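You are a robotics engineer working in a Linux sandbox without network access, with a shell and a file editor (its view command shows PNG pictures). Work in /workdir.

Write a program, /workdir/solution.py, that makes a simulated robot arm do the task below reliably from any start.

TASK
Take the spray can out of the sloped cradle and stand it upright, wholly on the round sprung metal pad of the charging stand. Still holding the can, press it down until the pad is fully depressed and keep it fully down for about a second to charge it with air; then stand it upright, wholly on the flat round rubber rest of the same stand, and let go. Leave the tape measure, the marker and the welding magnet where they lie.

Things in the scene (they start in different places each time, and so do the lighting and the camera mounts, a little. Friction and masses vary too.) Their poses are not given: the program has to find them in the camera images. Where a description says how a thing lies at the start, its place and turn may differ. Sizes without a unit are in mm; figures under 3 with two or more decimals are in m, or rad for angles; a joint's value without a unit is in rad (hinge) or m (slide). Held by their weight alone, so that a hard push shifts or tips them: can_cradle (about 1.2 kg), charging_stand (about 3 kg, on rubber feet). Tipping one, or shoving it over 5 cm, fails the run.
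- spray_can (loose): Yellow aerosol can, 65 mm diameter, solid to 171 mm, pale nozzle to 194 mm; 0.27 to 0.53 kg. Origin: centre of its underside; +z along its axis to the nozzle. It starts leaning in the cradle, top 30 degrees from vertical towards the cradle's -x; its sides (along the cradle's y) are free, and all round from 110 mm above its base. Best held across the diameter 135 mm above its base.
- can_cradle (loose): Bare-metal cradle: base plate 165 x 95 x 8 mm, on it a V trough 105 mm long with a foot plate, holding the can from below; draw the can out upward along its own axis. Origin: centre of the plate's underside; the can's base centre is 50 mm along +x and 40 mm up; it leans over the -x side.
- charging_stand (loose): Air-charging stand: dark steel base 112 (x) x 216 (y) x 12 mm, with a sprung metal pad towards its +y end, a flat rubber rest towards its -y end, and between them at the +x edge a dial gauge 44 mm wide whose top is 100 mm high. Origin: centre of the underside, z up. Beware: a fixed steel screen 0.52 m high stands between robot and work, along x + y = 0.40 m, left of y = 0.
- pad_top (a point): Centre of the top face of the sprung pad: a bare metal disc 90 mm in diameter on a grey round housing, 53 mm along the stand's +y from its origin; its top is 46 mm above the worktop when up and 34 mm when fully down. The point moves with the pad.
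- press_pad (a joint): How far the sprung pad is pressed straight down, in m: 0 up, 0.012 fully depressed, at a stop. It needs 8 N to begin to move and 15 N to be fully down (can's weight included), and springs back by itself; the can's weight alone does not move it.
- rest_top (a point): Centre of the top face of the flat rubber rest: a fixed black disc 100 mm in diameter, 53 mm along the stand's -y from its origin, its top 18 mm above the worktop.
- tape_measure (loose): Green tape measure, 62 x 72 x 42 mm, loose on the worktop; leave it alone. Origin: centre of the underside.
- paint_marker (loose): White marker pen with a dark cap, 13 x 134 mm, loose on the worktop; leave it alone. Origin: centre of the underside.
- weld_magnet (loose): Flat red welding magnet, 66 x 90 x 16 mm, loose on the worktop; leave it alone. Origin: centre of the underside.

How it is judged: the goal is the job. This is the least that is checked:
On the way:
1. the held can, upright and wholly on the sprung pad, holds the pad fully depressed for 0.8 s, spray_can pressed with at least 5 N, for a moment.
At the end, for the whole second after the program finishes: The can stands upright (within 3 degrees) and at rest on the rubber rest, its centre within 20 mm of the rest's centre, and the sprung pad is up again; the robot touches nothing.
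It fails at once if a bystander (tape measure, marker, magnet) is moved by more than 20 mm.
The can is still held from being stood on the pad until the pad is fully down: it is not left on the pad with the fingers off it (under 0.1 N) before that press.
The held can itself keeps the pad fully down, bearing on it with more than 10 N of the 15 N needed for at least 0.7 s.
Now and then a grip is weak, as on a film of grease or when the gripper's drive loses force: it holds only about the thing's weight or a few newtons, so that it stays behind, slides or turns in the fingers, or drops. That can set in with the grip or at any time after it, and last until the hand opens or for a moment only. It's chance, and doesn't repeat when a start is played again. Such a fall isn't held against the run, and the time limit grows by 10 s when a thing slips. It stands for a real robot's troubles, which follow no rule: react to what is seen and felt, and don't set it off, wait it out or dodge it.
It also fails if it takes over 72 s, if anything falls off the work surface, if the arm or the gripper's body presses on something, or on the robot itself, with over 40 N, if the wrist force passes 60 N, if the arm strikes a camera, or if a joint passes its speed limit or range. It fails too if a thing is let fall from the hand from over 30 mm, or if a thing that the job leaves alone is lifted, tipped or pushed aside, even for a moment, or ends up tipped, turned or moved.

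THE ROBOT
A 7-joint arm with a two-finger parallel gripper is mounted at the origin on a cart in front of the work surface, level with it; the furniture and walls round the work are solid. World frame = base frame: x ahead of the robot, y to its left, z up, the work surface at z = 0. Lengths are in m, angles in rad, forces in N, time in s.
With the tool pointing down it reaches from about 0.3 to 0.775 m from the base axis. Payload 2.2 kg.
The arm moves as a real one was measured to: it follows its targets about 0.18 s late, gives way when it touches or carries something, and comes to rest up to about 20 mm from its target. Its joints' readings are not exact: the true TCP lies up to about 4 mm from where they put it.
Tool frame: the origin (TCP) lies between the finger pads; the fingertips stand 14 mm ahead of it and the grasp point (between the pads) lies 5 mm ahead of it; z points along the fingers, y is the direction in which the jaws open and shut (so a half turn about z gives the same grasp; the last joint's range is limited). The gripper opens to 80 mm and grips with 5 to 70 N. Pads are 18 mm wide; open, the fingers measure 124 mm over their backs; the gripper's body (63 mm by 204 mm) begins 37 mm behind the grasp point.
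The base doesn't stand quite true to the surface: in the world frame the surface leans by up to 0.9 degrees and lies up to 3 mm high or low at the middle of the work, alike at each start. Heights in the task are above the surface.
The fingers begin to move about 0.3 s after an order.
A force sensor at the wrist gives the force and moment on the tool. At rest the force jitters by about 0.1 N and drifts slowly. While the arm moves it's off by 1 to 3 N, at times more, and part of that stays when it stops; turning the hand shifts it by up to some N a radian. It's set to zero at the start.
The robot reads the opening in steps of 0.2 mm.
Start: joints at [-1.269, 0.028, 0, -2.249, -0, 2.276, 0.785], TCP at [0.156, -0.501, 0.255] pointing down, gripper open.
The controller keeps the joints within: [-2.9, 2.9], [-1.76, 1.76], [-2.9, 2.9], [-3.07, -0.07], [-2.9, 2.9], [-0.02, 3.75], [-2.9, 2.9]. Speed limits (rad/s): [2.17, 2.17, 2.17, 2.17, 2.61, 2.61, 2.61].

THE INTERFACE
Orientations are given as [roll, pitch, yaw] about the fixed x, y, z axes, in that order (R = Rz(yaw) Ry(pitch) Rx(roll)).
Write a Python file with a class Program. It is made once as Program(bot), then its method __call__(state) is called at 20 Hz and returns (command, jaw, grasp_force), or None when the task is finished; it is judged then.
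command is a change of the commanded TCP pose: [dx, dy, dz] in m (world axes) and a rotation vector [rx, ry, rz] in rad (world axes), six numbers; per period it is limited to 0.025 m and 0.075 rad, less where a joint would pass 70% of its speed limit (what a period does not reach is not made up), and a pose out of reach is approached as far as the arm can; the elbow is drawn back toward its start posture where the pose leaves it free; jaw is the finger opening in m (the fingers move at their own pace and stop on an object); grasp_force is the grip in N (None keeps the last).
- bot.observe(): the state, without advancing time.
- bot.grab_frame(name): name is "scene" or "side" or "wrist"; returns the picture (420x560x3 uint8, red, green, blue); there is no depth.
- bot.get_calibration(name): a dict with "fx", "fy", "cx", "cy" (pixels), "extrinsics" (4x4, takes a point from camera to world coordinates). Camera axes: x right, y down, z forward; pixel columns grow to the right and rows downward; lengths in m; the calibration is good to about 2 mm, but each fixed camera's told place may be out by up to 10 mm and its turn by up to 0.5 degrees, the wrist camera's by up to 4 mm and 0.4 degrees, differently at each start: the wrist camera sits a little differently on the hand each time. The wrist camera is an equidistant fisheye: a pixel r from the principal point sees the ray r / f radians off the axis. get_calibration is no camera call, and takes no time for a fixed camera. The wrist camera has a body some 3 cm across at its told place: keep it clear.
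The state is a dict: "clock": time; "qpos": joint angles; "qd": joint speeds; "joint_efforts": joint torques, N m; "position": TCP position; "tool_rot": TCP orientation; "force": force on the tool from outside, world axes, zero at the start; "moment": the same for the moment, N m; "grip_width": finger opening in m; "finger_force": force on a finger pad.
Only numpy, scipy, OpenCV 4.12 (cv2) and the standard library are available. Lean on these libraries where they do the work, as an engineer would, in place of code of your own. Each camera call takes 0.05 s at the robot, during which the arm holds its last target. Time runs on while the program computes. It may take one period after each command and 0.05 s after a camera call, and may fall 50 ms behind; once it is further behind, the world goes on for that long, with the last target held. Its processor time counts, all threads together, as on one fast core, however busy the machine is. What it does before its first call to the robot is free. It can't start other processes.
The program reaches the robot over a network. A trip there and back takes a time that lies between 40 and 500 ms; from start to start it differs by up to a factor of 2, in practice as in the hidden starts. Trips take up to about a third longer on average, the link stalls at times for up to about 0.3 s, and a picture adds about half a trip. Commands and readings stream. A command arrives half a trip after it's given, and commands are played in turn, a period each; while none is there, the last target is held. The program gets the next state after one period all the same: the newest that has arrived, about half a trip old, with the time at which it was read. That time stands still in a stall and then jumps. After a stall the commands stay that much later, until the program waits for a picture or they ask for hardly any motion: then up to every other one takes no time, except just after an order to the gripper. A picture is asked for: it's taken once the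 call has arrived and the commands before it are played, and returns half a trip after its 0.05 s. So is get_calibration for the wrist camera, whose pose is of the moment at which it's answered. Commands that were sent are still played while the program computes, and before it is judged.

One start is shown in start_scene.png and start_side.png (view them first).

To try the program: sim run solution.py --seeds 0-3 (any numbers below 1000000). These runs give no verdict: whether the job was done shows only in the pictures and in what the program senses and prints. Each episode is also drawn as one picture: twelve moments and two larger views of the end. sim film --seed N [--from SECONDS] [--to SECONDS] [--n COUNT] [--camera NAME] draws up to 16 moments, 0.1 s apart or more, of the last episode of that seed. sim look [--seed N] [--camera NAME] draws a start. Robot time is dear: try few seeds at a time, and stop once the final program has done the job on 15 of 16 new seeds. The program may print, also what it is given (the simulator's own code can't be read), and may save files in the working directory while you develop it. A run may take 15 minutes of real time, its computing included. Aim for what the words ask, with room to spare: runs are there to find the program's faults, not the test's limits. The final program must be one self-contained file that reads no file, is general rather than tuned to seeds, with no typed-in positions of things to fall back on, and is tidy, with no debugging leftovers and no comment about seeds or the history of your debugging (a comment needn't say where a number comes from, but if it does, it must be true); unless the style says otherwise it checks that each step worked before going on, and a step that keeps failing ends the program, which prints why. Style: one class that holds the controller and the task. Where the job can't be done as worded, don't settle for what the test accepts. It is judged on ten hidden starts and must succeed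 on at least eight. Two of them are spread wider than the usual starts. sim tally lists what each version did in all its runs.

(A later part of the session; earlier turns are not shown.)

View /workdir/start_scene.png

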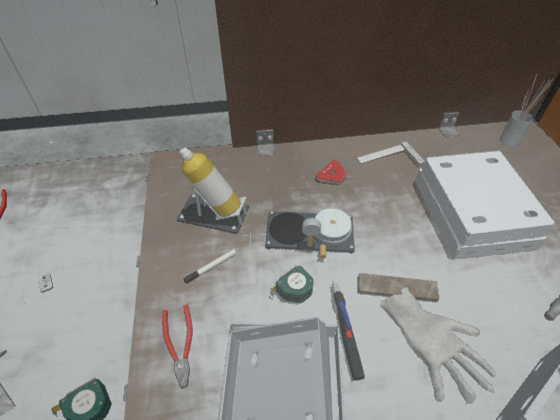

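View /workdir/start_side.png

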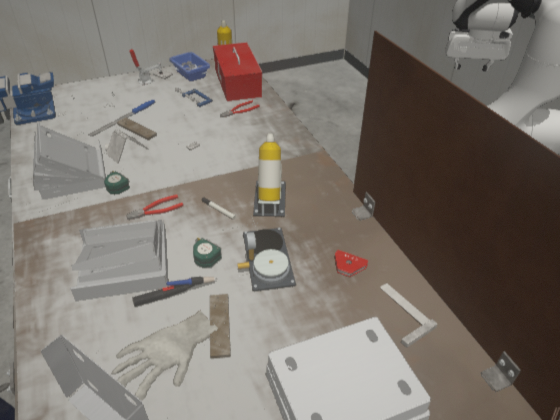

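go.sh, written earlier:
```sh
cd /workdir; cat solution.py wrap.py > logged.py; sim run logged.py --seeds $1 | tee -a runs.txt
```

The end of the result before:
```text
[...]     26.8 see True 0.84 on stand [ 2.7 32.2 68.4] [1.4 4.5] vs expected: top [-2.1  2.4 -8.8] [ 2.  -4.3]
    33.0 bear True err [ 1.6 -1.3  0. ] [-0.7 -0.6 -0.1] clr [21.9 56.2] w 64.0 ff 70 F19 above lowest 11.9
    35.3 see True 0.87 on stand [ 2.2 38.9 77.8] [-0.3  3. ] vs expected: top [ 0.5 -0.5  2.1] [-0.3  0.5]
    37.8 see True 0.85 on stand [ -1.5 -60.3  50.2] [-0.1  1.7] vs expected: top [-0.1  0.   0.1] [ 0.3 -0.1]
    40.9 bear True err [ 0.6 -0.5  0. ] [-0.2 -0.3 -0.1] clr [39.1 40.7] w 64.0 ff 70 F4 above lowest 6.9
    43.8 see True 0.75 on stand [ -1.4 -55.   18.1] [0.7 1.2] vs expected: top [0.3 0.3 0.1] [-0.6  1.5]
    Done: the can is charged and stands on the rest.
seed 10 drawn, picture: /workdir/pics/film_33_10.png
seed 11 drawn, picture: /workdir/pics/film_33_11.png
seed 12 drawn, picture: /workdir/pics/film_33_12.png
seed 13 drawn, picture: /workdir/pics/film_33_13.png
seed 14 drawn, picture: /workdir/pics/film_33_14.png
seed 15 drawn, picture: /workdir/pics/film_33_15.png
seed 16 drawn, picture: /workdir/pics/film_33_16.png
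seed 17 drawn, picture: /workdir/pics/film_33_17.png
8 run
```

```bash
cd /workdir; cat -n solution.py | sed -n 1,480p
```

```bash
cd /workdir; cat -n solution.py | sed -n 480,1000p
```

```bash
cd /workdir; cat go.sh wrap.py lg.py ed.py scan.py; sim tally
```

```text
     1	"""Take the spray can from its cradle, charge it on the sprung pad and stand it on the rest.
     2	
     3	The can and the stand are found by fitting their outlines in all three cameras. The arm has to
     4	reach over or round a steel screen, so grasps and paths are chosen with a model of the whole arm.
     5	Poses are 4x4 matrices in the world frame; lengths are in m, angles in rad, forces in N.
     6	"""
     7	from collections import deque
     8	from itertools import permutations, product
     9	
    10	import cv2
    11	import numpy as np
    12	from scipy.interpolate import BSpline
    13	from scipy.optimize import least_squares
    14	from scipy.spatial.transform import Rotation
    15	
    16	PERIOD = 0.05
    17	UP = np.array([0.0, 0.0, 1.0])
    18	SPLINE = BSpline(np.clip(np.arange(-3, 9) / 5, 0, 1), np.eye(8), 3)  # weights of 8 control points
    19	
    20	# Arm: modified Denavit-Hartenberg rows (a, d, sine of the twist), limits and elbow behaviour.
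    21	LINKS = [(0, .333, 0), (0, 0, -1), (0, .316, 1), (.0825, 0, 1), (-.0825, .384, -1), (0, 0, 1),
    22	         (.088, 0, 1)]
    23	TOOL_LENGTH = 0.2054
    24	HOME = np.array([-1.269, .028, 0, -2.249, 0, 2.276, .785])
    25	# Joints 4 and 5 are kept well inside their ranges, away from a straight elbow and a wrist flip.
    26	JOINT_MIN = np.array([-2.9, -1.76, -2.9, -3.07, -1.35, -.02, -2.9])
    27	JOINT_MAX = np.array([2.9, 1.76, 2.9, -1.0, 1.35, 3.75, 2.9])
    28	JOINT_OFFSETS = np.array([.002, -.003, -.002, -.002, .026, -.003, -.049])  # true less read
    29	POSTURE_JOINTS = np.array([0, 1, 1, 1, 1, 1, 0])  # those that are drawn back toward HOME
    30	POSTURE_RATE = 0.65                               # 1/s
    31	# The arm follows its target as if on springs in the joints and at the tool, against friction.
    32	JOINT_SPRINGS = np.diag([40, 30, 50, 25, 35, 25, 10])
    33	TOOL_SPRINGS = np.diag([400, 400, 400, 15, 15, 15])
    34	TORQUE_BIAS = np.array([-.65, -1.7, .15, 1.47, .09, -.15, 0])
    35	FRICTION = np.array([.65, 1.1, 1.1, 1.07, .71, .53, .5])
    36	LAG = 0.3
    37	# Capsules round the arm: frame (0-6 links, 7 tool), two ends, radius.
    38	CAPSULES = [
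    39	    (2, (0, 0, -.1), (.0825, .04, 0), .053),
    40	    (2, (.0825, .02, 0), (.0825, .08, 0), .053),
    41	    (3, (0, 0, .02), (0, 0, .08), .053),
    42	    (3, (-.073, .03, .022), (-.073, .086, .022), .054),
    43	    (3, (-.0825, .08, 0), (-.0825, .145, 0), .059),
    44	    (3, (-.0825, .145, 0), (-.0825, .384, 0), .054),
    45	    (4, (0, .024, -.22), (0, .08, -.08), .051),
    46	    (4, (0, .08, -.08), (0, .08, 0), .05),
    47	    (5, (0, 0, 0), (.088, 0, 0), .055),
    48	    (6, (0, 0, -.03), (0, 0, .08), .05),
    49	    (7, (0, .075, -.065), (0, -.075, -.065), .036),
    50	    (7, (.04, .024, -.078), (.084, .024, -.078), .03),
    51	    (7, (0, .05, -.02), (0, .05, .003), .012),
    52	    (7, (0, -.05, -.02), (0, -.05, .003), .012),
    53	]
    54	
    55	# Scene.
    56	SCREEN_LINE, SCREEN_TOP, SCREEN_HALF_THICKNESS = 0.40, 0.52, 0.003
    57	CLUTTER_TOP = 0.045
    58	CAN_RADIUS = 0.0325
    59	CAN_WEIGHT = 4.0  # nominal
    60	CAN_FOOT = 0.004            # where the yellow begins
    61	CAN_LABEL = (0.039, 0.118)  # the white band between the two yellow ones
    62	CAN_SHOULDER = [(0.152, CAN_RADIUS), (0.160, 0.030), (0.172, 0.017)]  # height, radius
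    63	PAD, PAD_RADIUS, PAD_TRAVEL = np.array([0, .053, .046]), 0.045, 0.012
    64	REST, REST_RADIUS = np.array([0, -.053, .018]), 0.050
    65	STAND_CORNER = np.array([.056, .108, .012])
    66	# Upright cylinders on the stand: centre of the top, radius. The pad, then the gauge.
    67	STAND_POSTS = [(PAD, .05), ((.046, .012, .1), .012), ((.046, -.012, .1), .012)]
    68	
    69	# Expected calibration errors: of each camera's place and turn, and of joints 2-4 and 5-7.
    70	CALIBRATION_ERROR = {"scene": (.005, .004), "side": (.005, .004), "wrist": (.0015, .003),
    71	                     "joints": (.0005, .002)}
    72	BRIGHT, YELLOW = 0, 1
    73	
    74	# Task.
    75	JAW_OPEN, GRIP_FORCE = 0.08, 70.0
    76	GRASP_DEPTH = 0.007                         # from the TCP to the can's axis
    77	BEST_HEIGHT, TOP_HEIGHT = 0.135, 0.146      # of the grasp over the can's base
    78	# Grasps as (degrees between the fingers and the can's axis, height). The wrist camera is on top
    79	# at positive angles. Steep grasps are high, to keep the palm off the can's shoulder.
    80	GRASPS = [(side * angle, height) for side in (1, -1) for angle, height in
    81	          (*product((22, 30, 40, 50, 58, 66, 76, 86), [TOP_HEIGHT]),
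    82	           *product((50, 62, 74, 84), [BEST_HEIGHT]))]
    83	NOZZLE_CLEAR_ANGLE = 50
    84	TURNS = np.radians(np.arange(-90, 196, 7.5))
    85	TURN_COST = 0.16                            # per radian, on the scale of Program.tightness
    86	REGRASP_COST = 0.4
    87	AMPLE_CLEARANCE = 0.018
    88	LEAST_CLEARANCE = -0.006                    # worth a careful try: the capsules are not exact
    89	HOVER = 0.03
    90	PRESS_FORCE, PRESS_TIME = 19.0, 1.1
    91	PROOF_FORCE = 13.0
    92	SET_DOWN_FORCE = 4.5
    93	BUMP_FORCE = 14.0
    94	ATTEMPTS = 5
    95	
    96	
    97	class Program:
    98	    """The task is a generator that yields one command per control period."""
    99	
   100	    def __init__(self, bot):
   101	        cv2.setNumThreads(1)
   102	        self.bot = bot
   103	        self.random = np.random.default_rng(0)
   104	        spheres = [(frame, centre, radius) for frame, a, b, radius in CAPSULES for centre in
   105	                   np.linspace(a, b, 2 + int(np.linalg.norm(np.subtract(a, b)) / .02))]
   106	        self.spheres = [np.array(column) for column in zip(*spheres)]
   107	        self.flange_to_tool = self.pose(TOOL_LENGTH * UP, Rotation.from_euler("z", -np.pi / 4))
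   108	        self.fixes = {name: np.zeros(6) for name in CALIBRATION_ERROR}
   109	        self.things = {}         # poses of "can" and "stand"
   110	        self.views = []          # pictures taken since the can last moved
   111	        self.cradle = None       # centre of the top of a cylinder round the cradle
   112	        self.hold = None         # pose of the can in the tool frame while it is held
   113	        self.charged = False
   114	        self.change_grasp_on = None  # "pad" or "rest", if one grasp cannot reach everything
   115	        self.state = None
   116	        self.fresh = False       # False while the link stalls
   117	        self.wanted = None       # where the tool should be
   118	        self.commanded = None    # sum of the commands sent
   119	        self.support = 0.0       # force with which the stand bears on the held can
   120	        self.lead = np.zeros(6)  # offset of the target that carries friction and loads
   121	        self.trim = np.zeros(6)  # further offset, learnt from the errors that remain
   122	        self.avoid = []          # joint angles that proved bad, and the clearance to deduct there
   123	        self.recent = deque(maxlen=10)
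   124	        self.jaw = JAW_OPEN
   125	        self.steps = self.task()
   126	
   127	    def __call__(self, state):
   128	        self.fresh = self.state is None or state["clock"] > self.state["clock"]
   129	        self.state = state
   130	        try:
   131	            return next(self.steps), self.jaw, GRIP_FORCE
   132	        except StopIteration:
   133	            print("Done: the can is charged and stands on the rest.")
   134	        except RuntimeError as reason:
   135	            print("Giving up:", reason)
   136	        return None
   137	
   138	    # ------------------------------------------------------------------ task
   139	
   140	    def task(self):
   141	        self.wanted = self.commanded = self.tool()
   142	        yield from self.survey()
   143	        for _ in range(ATTEMPTS):
   144	            yield from self.attempt()
   145	            yield from self.let_go()
   146	            yield from self.find_can_again()
   147	            if self.charged and self.can_is_on(REST, REST_RADIUS - CAN_RADIUS - .002):
   148	                return
   149	        raise RuntimeError(f"the job is not done after {ATTEMPTS} grasps")
   150	
   151	    def attempt(self):
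   152	        """Do as much of what remains as one grasp allows."""
   153	        if not (yield from self.pick_up()):
   154	            print("The grasp failed.")
   155	            return
   156	        if not self.charged and self.change_grasp_on != "rest" and self.can_reach(PAD):
   157	            if not (yield from self.carry_to(PAD)):
   158	                print("Lost the can on the way to the pad.")
   159	                return
   160	            self.charged, slid = yield from self.press()
   161	            if not self.charged:
   162	                print("The pad did not go fully down: taking the can to the rest for a new grasp.")
   163	            elif slid or self.change_grasp_on == "pad" or not self.can_reach(REST):
   164	                print("Charged. Changing the grasp on the pad before going on to the rest.")
   165	                return
   166	            if not (yield from self.lift(HOVER * UP)):
   167	                print("The can stayed on the pad.")
   168	                return
   169	        for _ in range(2):
   170	            if not (yield from self.carry_to(REST)):
   171	                print("Lost the can on the way to the rest.")
   172	                return
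   173	            if (yield from self.set_down()) or not (yield from self.lift(HOVER * UP)):
   174	                return
   175	        raise RuntimeError("the arm cannot lower the can all the way to the rest")
   176	
   177	    def survey(self):
   178	        """Find things with the fixed cameras, then refine with two differently turned hand views."""
   179	        for _ in range(ATTEMPTS):
   180	            self.views = self.look("scene", "side")
   181	            if self.search("can", self.can_guesses()) and self.search("stand", self.stand_guesses()):
   182	                break
   183	        else:
   184	            raise RuntimeError("cannot see both the can and the charging stand")
   185	        self.cradle = self.apply(self.things["can"], .06 * UP) + .04 * UP
   186	        middle = (self.cradle + self.things["stand"][:3, 3]) / 2
   187	        for aside, yaw, tilt in ((-.07, 0, 0), (.03, 80, -10)):
   188	            turn = Rotation.from_euler("xyz", [180, tilt, yaw], degrees=True)
   189	            if not (yield from self.travel(self.pose([middle[0], middle[1] + aside, .36], turn))):
   190	                raise RuntimeError("cannot bring the hand over the work")
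   191	            yield from self.pause(.5)
   192	            self.views += self.look("wrist")
   193	        if self.fit(["can", "stand"], cameras=True) < .4:
   194	            raise RuntimeError("the cameras disagree about the can and the stand")
   195	
   196	    def pick_up(self):
   197	        """Grasp the can and draw it up along its axis. Returns whether it came."""
   198	        grasp = self.plan_grasp()
   199	        if not (yield from self.travel(self.backed_off(self.things["can"] @ grasp))):
   200	            return False
   201	        yield from self.wait_for_elbow(self.things["can"] @ grasp)
   202	        self.views += self.look("wrist")
   203	        self.fit(["can", "stand"], cameras=len(self.views) > 4, reaches=(.012, 0))
   204	        arrived = yield from self.slide(self.things["can"] @ grasp, .06)
   205	        if not (arrived and (yield from self.settle(.002))):
   206	            return False
   207	        self.jaw = 0.0
   208	        yield from self.wait_for_fingers()
   209	        if abs(self.state["grip_width"] - 2 * CAN_RADIUS) > .004:
   210	            return False
   211	        self.hold = np.linalg.inv(grasp)
   212	        can = self.things["can"]
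   213	        if not self.can_is_on(PAD, PAD_RADIUS):  # the pad would give way under the test
   214	            gripped = self.wanted
   215	            firm = yield from self.bear(PROOF_FORCE, PERIOD, self.tool()[2, 3] - .004)
   216	            if not firm:
   217	                print("The fingers slide on the can.")
   218	                return False
   219	            self.wanted, self.support = gripped, CAN_WEIGHT
   220	        lean = np.degrees(np.arccos(can[2, 2]))
   221	        if 15 < lean < 45:
   222	            return (yield from self.lift(.11 * can[:3, 2] + .012 * UP))
   223	        return (yield from self.lift((HOVER if lean <= 15 else .15) * UP))
   224	
   225	    def lift(self, offset):
   226	        """Raise the can. Returns whether it came with the hand."""
   227	        yield from self.slide(self.shifted(self.wanted, offset), .08)
   228	        yield from self.pause(LAG)
   229	        return self.check_hold()
   230	
   231	    def carry_to(self, site):
   232	        """Bring the can upright over PAD or REST, checking by eye how it lies in the hand."""
   233	        goal, _ = self.plan_placing(site)
   234	        for _ in range(ATTEMPTS):
   235	            arrived = yield from self.travel(self.shifted(goal, HOVER * UP))
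   236	            if arrived:
   237	                yield from self.wait_for_elbow(goal)
   238	            else:
   239	                yield from self.pause(.6)
   240	            if not self.check_hold():
   241	                return False
   242	            goal, _ = self.plan_placing(site)
   243	            change = self.difference(self.shifted(goal, HOVER * UP), self.wanted)
   244	            if np.linalg.norm(change[:3]) < .02 and np.linalg.norm(change[3:]) < .15:
   245	                return (yield from self.slide(self.shifted(goal, .5 * HOVER * UP), .03))
   246	        raise RuntimeError("cannot bring the can over the stand")
   247	
   248	    def press(self):
   249	        """Hold the pad on its stop, then let it up under the can.
   250	
   251	        Returns whether the pad was fully down, and whether the can slid in the fingers.
   252	        """
   253	        yield from self.settle(.002)
   254	        standing = self.shifted(self.wanted, -self.height_over(PAD) * UP)
   255	        down = yield from self.bear(PRESS_FORCE, PRESS_TIME, standing[2, 3] - PAD_TRAVEL - .014)
   256	        depth = -self.height_over(PAD)
   257	        down = down and depth > .5 * PAD_TRAVEL
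   258	        standing[2, 3] = self.tool()[2, 3] + down * PAD_TRAVEL
   259	        yield from self.slide(standing, .015, support=CAN_WEIGHT + 1)
   260	        return down, depth > PAD_TRAVEL + .007
   261	
   262	    def set_down(self):
   263	        """Lower the can onto the rest. Returns whether it got there."""
   264	        yield from self.settle(.002)
   265	        standing = self.tool()[2, 3] - self.height_over(REST)
   266	        felt = yield from self.bear(SET_DOWN_FORCE, 2 * PERIOD, standing - .007)
   267	        return felt or self.height_over(REST) < .003
   268	
   269	    def let_go(self):
   270	        if self.hold is not None:
   271	            self.things["can"] = self.tool() @ self.hold
   272	        if self.jaw != JAW_OPEN:
   273	            self.jaw, self.hold, self.support = JAW_OPEN, None, 0.0
   274	            yield from self.wait_for_fingers()
   275	        if self.state["grip_width"] < JAW_OPEN - .005:
   276	            raise RuntimeError("the gripper does not open")
   277	        yield from self.slide(self.backed_off(self.wanted), .08)
   278	        yield from self.pause(.3)
   279	
   280	    def find_can_again(self):
   281	        for _ in range(ATTEMPTS):
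   282	            self.views = self.look("scene", "side", "wrist")
   283	            if self.search("can", [self.things["can"], *self.can_guesses()]):
   284	                return
   285	            yield from self.slide(self.shifted(self.wanted, .05 * UP), .1)
   286	            yield from self.pause(.3)
   287	        raise RuntimeError("lost sight of the can")
   288	
   289	    def can_is_on(self, site, off_centre):
   290	        can = np.linalg.inv(self.things["stand"]) @ self.things["can"]
   291	        return (np.linalg.norm(can[:2, 3] - site[:2]) < off_centre
   292	                and abs(can[2, 3] - site[2]) < .01 and can[2, 2] > np.cos(np.radians(5)))
   293	
   294	    def can_reach(self, site):
   295	        return self.plan_placing(site)[1] > LEAST_CLEARANCE
   296	
   297	    def check_hold(self):
   298	        """Measure the can's pose in the hand. Returns whether it is still there."""
   299	        if not self.still_held():
   300	            return False
   301	        self.views = self.look("scene", "side", "wrist")
   302	        tool = self.tool()
   303	        turned = [tool @ self.pose(np.zeros(3), Rotation.from_euler("y", angle)) @ self.hold
   304	                  for angle in (-.3, .3)]
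   305	        if self.search("can", [tool @ self.hold, *self.can_guesses()[:2], *turned]):
   306	            seen = np.linalg.inv(tool) @ self.things["can"]
   307	            if np.linalg.norm(self.apply(seen, BEST_HEIGHT * UP)) > .06:
   308	                return False
   309	            self.hold = seen
   310	        return self.still_held()
   311	
   312	    def still_held(self):
   313	        return self.hold is None or self.state["grip_width"] > 2 * CAN_RADIUS - .007
   314	
   315	    def height_over(self, site):
   316	        """Height of the held can's base over PAD or REST."""
   317	        return (self.tool() @ self.hold)[2, 3] - self.apply(self.things["stand"], site)[2]
   318	
   319	    # ------------------------------------------------------------------ controller
   320	
   321	    def tool(self):
   322	        return self.frames(self.state["qpos"][None])[0, 7]
   323	
   324	    def command(self, gain=0.0):
   325	        """The command for this period: the wanted pose, plus the lead and the trim."""
   326	        joints = self.state["qpos"][None]
   327	        frames = self.frames(joints)
   328	        self.recent.append(self.wanted)
   329	        if self.fresh:  # measured from the nearest recent pose, so that lag is not taken for error
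   330	            errors = self.difference(np.array(self.recent), frames[0, 7])
   331	            error = errors[np.linalg.norm(errors * [1, 1, 1, .2, .2, .2], axis=1).argmin()]
   332	            limit = np.repeat([.004, .02], 3)
   333	            self.trim = np.clip(self.trim + gain * np.clip(error, -limit, limit), -3 * limit, 3 * limit)
   334	        jacobian = self.jacobian(frames)[0]
   335	        to_go = self.joint_step(joints, frames, self.wanted[None], POSTURE_RATE * LAG)[0]
   336	        torque = TORQUE_BIAS + .7 * FRICTION * np.clip(to_go / .003, -1, 1)
   337	        if self.hold is not None:
   338	            torque = torque + jacobian[2] * (CAN_WEIGHT - self.support)
   339	        springs = JOINT_SPRINGS + jacobian.T @ TOOL_SPRINGS @ jacobian
   340	        self.lead += .4 * (jacobian @ np.linalg.solve(springs, torque) - self.lead)
   341	        step = self.difference(self.moved(self.wanted, self.lead + self.trim), self.commanded)
   342	        step /= max(1, np.linalg.norm(step[:3]) / .024, np.linalg.norm(step[3:]) / .072)
   343	        self.commanded = self.moved(self.commanded, step)
   344	        return step
   345	
   346	    def pause(self, seconds):
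   347	        for _ in range(round(seconds / PERIOD)):
   348	            yield self.command()
   349	
   350	    def settle(self, tolerance):
   351	        """Trim the tool onto the wanted pose. Returns False if something blocks it."""
   352	        misses = []
   353	        while len(misses) < 26:
   354	            yield self.command(gain=.1 * (len(misses) > 5))
   355	            if not self.fresh:
   356	                continue
   357	            error = self.difference(self.wanted, self.tool())
   358	            misses.append(max(np.linalg.norm(error[:3]), .15 * np.linalg.norm(error[3:])))
   359	            stuck = len(misses) > 10 and misses[-1] > max(.009, misses[-6] - .001)
   360	            if stuck or (len(misses) > 5 and misses[-1] < tolerance):
   361	                break
   362	        if misses[-1] > .006:
   363	            self.note_block()
   364	        return misses[-1] <= .006
   365	
   366	    def note_block(self):
   367	        """If the screen may be what stopped the arm, have later plans avoid this posture."""
   368	        room = self.clearance(self.frames(self.state["qpos"][None]))[0, 0]
   369	        if room < .012:
   370	            self.avoid.append((self.state["qpos"], max(room, 0) + .002))
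   371	
   372	    def wait_for_elbow(self, goal):
   373	        """Come to rest, and let the elbow swing until a nearby goal is clear of the screen."""
   374	        at_rest = self.clearance(self.frames(self.solve(goal[None])[0]))[0, 0]
   375	        yield from self.pause(.3)
   376	        for _ in range(20):
   377	            yield from self.pause(.2)
   378	            joints = self.state["qpos"][None]
   379	            for pull in (POSTURE_RATE * 1.0, 0, 0):
   380	                joints = joints + self.joint_step(joints, self.frames(joints), goal[None], pull)
   381	            if self.clearance(self.frames(joints))[0, 0] > min(at_rest - .0015, .008):
   382	                return
   383	
   384	    def wait_for_fingers(self):
   385	        start, widths = self.state["clock"], deque(maxlen=4)
   386	        first = self.state["grip_width"]
   387	        while self.state["clock"] < start + 2.0:
   388	            yield self.command()
   389	            if self.fresh:
   390	                widths.append(self.state["grip_width"])
   391	            if len(widths) == 4 and abs(widths[0] - first) > .004 and np.ptp(widths) < .0005:
   392	                return
   393	
   394	    def follow(self, poses, gain=0.0, support=0.0):
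   395	        """Play one pose per period. Returns False if the can is lost or the hand meets something."""
   396	        forces = deque(maxlen=20)
   397	        for pose, self.support in zip(poses, np.linspace(self.support, support, len(poses))):
   398	            forces.append(self.state["force"])
   399	            heading = pose[:3, 3] - self.wanted[:3, 3]
   400	            resisted = (forces[0] - forces[-1]) @ heading > BUMP_FORCE * np.linalg.norm(heading)
   401	            if resisted and not support:
   402	                print("The hand met something.")
   403	                return False
   404	            if not self.still_held():
   405	                return False
   406	            self.wanted = pose
   407	            yield self.command(gain)
   408	        return True
   409	
   410	    def slide(self, goal, speed, support=0.0):
   411	        """Straight move at a mean speed, at whose end the stand bears `support` on the can."""
   412	        change = self.difference(goal, self.wanted)
   413	        seconds = max(.6, np.linalg.norm(change[:3]) / speed, np.linalg.norm(change[3:]) / .4)
   414	        poses = [self.moved(self.wanted, u * change) for u in self.ease(int(seconds / PERIOD))]
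   415	        return (yield from self.follow(poses, .04, support))
   416	
   417	    def travel(self, goal):
   418	        """Move along a planned curve. Returns whether the goal was reached."""
   419	        path = self.plan_path(goal)
   420	        if path is None:
   421	            print("Found no path that keeps the arm clear.")
   422	        return path is not None and (yield from self.follow(path))
   423	
   424	    def bear(self, force, seconds, lowest):
   425	        """Lower the can until it has borne down with at least `force` for `seconds`.
   426	
   427	        Returns False if the tool sinks below the height `lowest`, which means that the can slides
   428	        in the fingers, or if the arm is stopped by something other than the can.
   429	        """
   430	        free, since = self.state["force"][2], self.state["clock"]
   431	        deadline, borne = since + 8, False
   432	        while self.state["clock"] < deadline:
   433	            if self.fresh:
   434	                load, height = max(self.state["force"][2] - free, 0), self.tool()[2, 3]
   435	                if load < force:
   436	                    since = self.state["clock"]
   437	                borne = self.state["clock"] - since >= seconds
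   438	                if borne or height < lowest or not self.still_held():
   439	                    break
   440	                if height - self.wanted[2, 3] > .017 + .001 * load:
   441	                    self.note_block()
   442	                    break
   443	                self.support += .4 * (.7 * min(load, force) - self.support)
   444	                speed = np.clip(.003 * (1.1 * force + 2 - load), -.02, .02)
   445	                self.wanted = self.shifted(self.wanted, -speed * PERIOD * UP)
   446	            self.recent.clear()
   447	            yield self.command(gain=np.array([.05, .05, 0, .05, .05, .05]))
   448	        self.wanted = self.shifted(self.wanted, (self.tool() - self.wanted)[2, 3] * UP)
   449	        return borne
   450	
   451	    # ------------------------------------------------------------------ planning
   452	
   453	    def backed_off(self, grasp):
   454	        """Where the open hand is clear of the can: back along the fingers and up the can's axis."""
   455	        away = .5 * self.things["can"][:3, 2] - grasp[..., :3, 2]
   456	        return self.shifted(grasp, .08 * away / np.linalg.norm(away, axis=-1, keepdims=True))
   457	
   458	    def grasps(self, angle, height):
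   459	        """Tool poses in the can's frame, one for each of TURNS about its axis."""
   460	        turn = Rotation.from_euler("xyz", [(np.pi, -np.radians(angle), yaw) for yaw in TURNS])
   461	        return self.pose(height * UP - GRASP_DEPTH * turn.apply(UP), turn)
   462	
   463	    def seats(self, site):
   464	        """Can poses on a site, and their cost: centred, or a little toward the robot for reach."""
   465	        centre = self.apply(self.things["stand"], site)
   466	        inward = -np.append(centre[:2], 0) / np.linalg.norm(centre[:2])
   467	        slack = .003 if site is PAD else .008
   468	        normal = self.things["stand"][:3, 2]
   469	        return (np.array([self.along(centre + shift * inward, normal) for shift in (0, slack)]),
   470	                np.array([0, .12]))
   471	
   472	    def room(self, *stages):
   473	        """Least clearance of the arm over stages, each an equally shaped array of tool poses."""
   474	        joints, least = None, AMPLE_CLEARANCE
   475	        for poses in stages:
   476	            joints, reached = self.solve(poses.reshape(-1, 4, 4), joints)
   477	            room = self.clearance(self.frames(joints)).min(axis=1)
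   478	            for posture, deduction in self.avoid:
   479	                room -= deduction * np.exp(-(joints - posture) ** 2 @ [4, 4, 4, 4, 4, .5, .5])
   480	            least = np.minimum(least, np.where(reached, room, -1.0))
```

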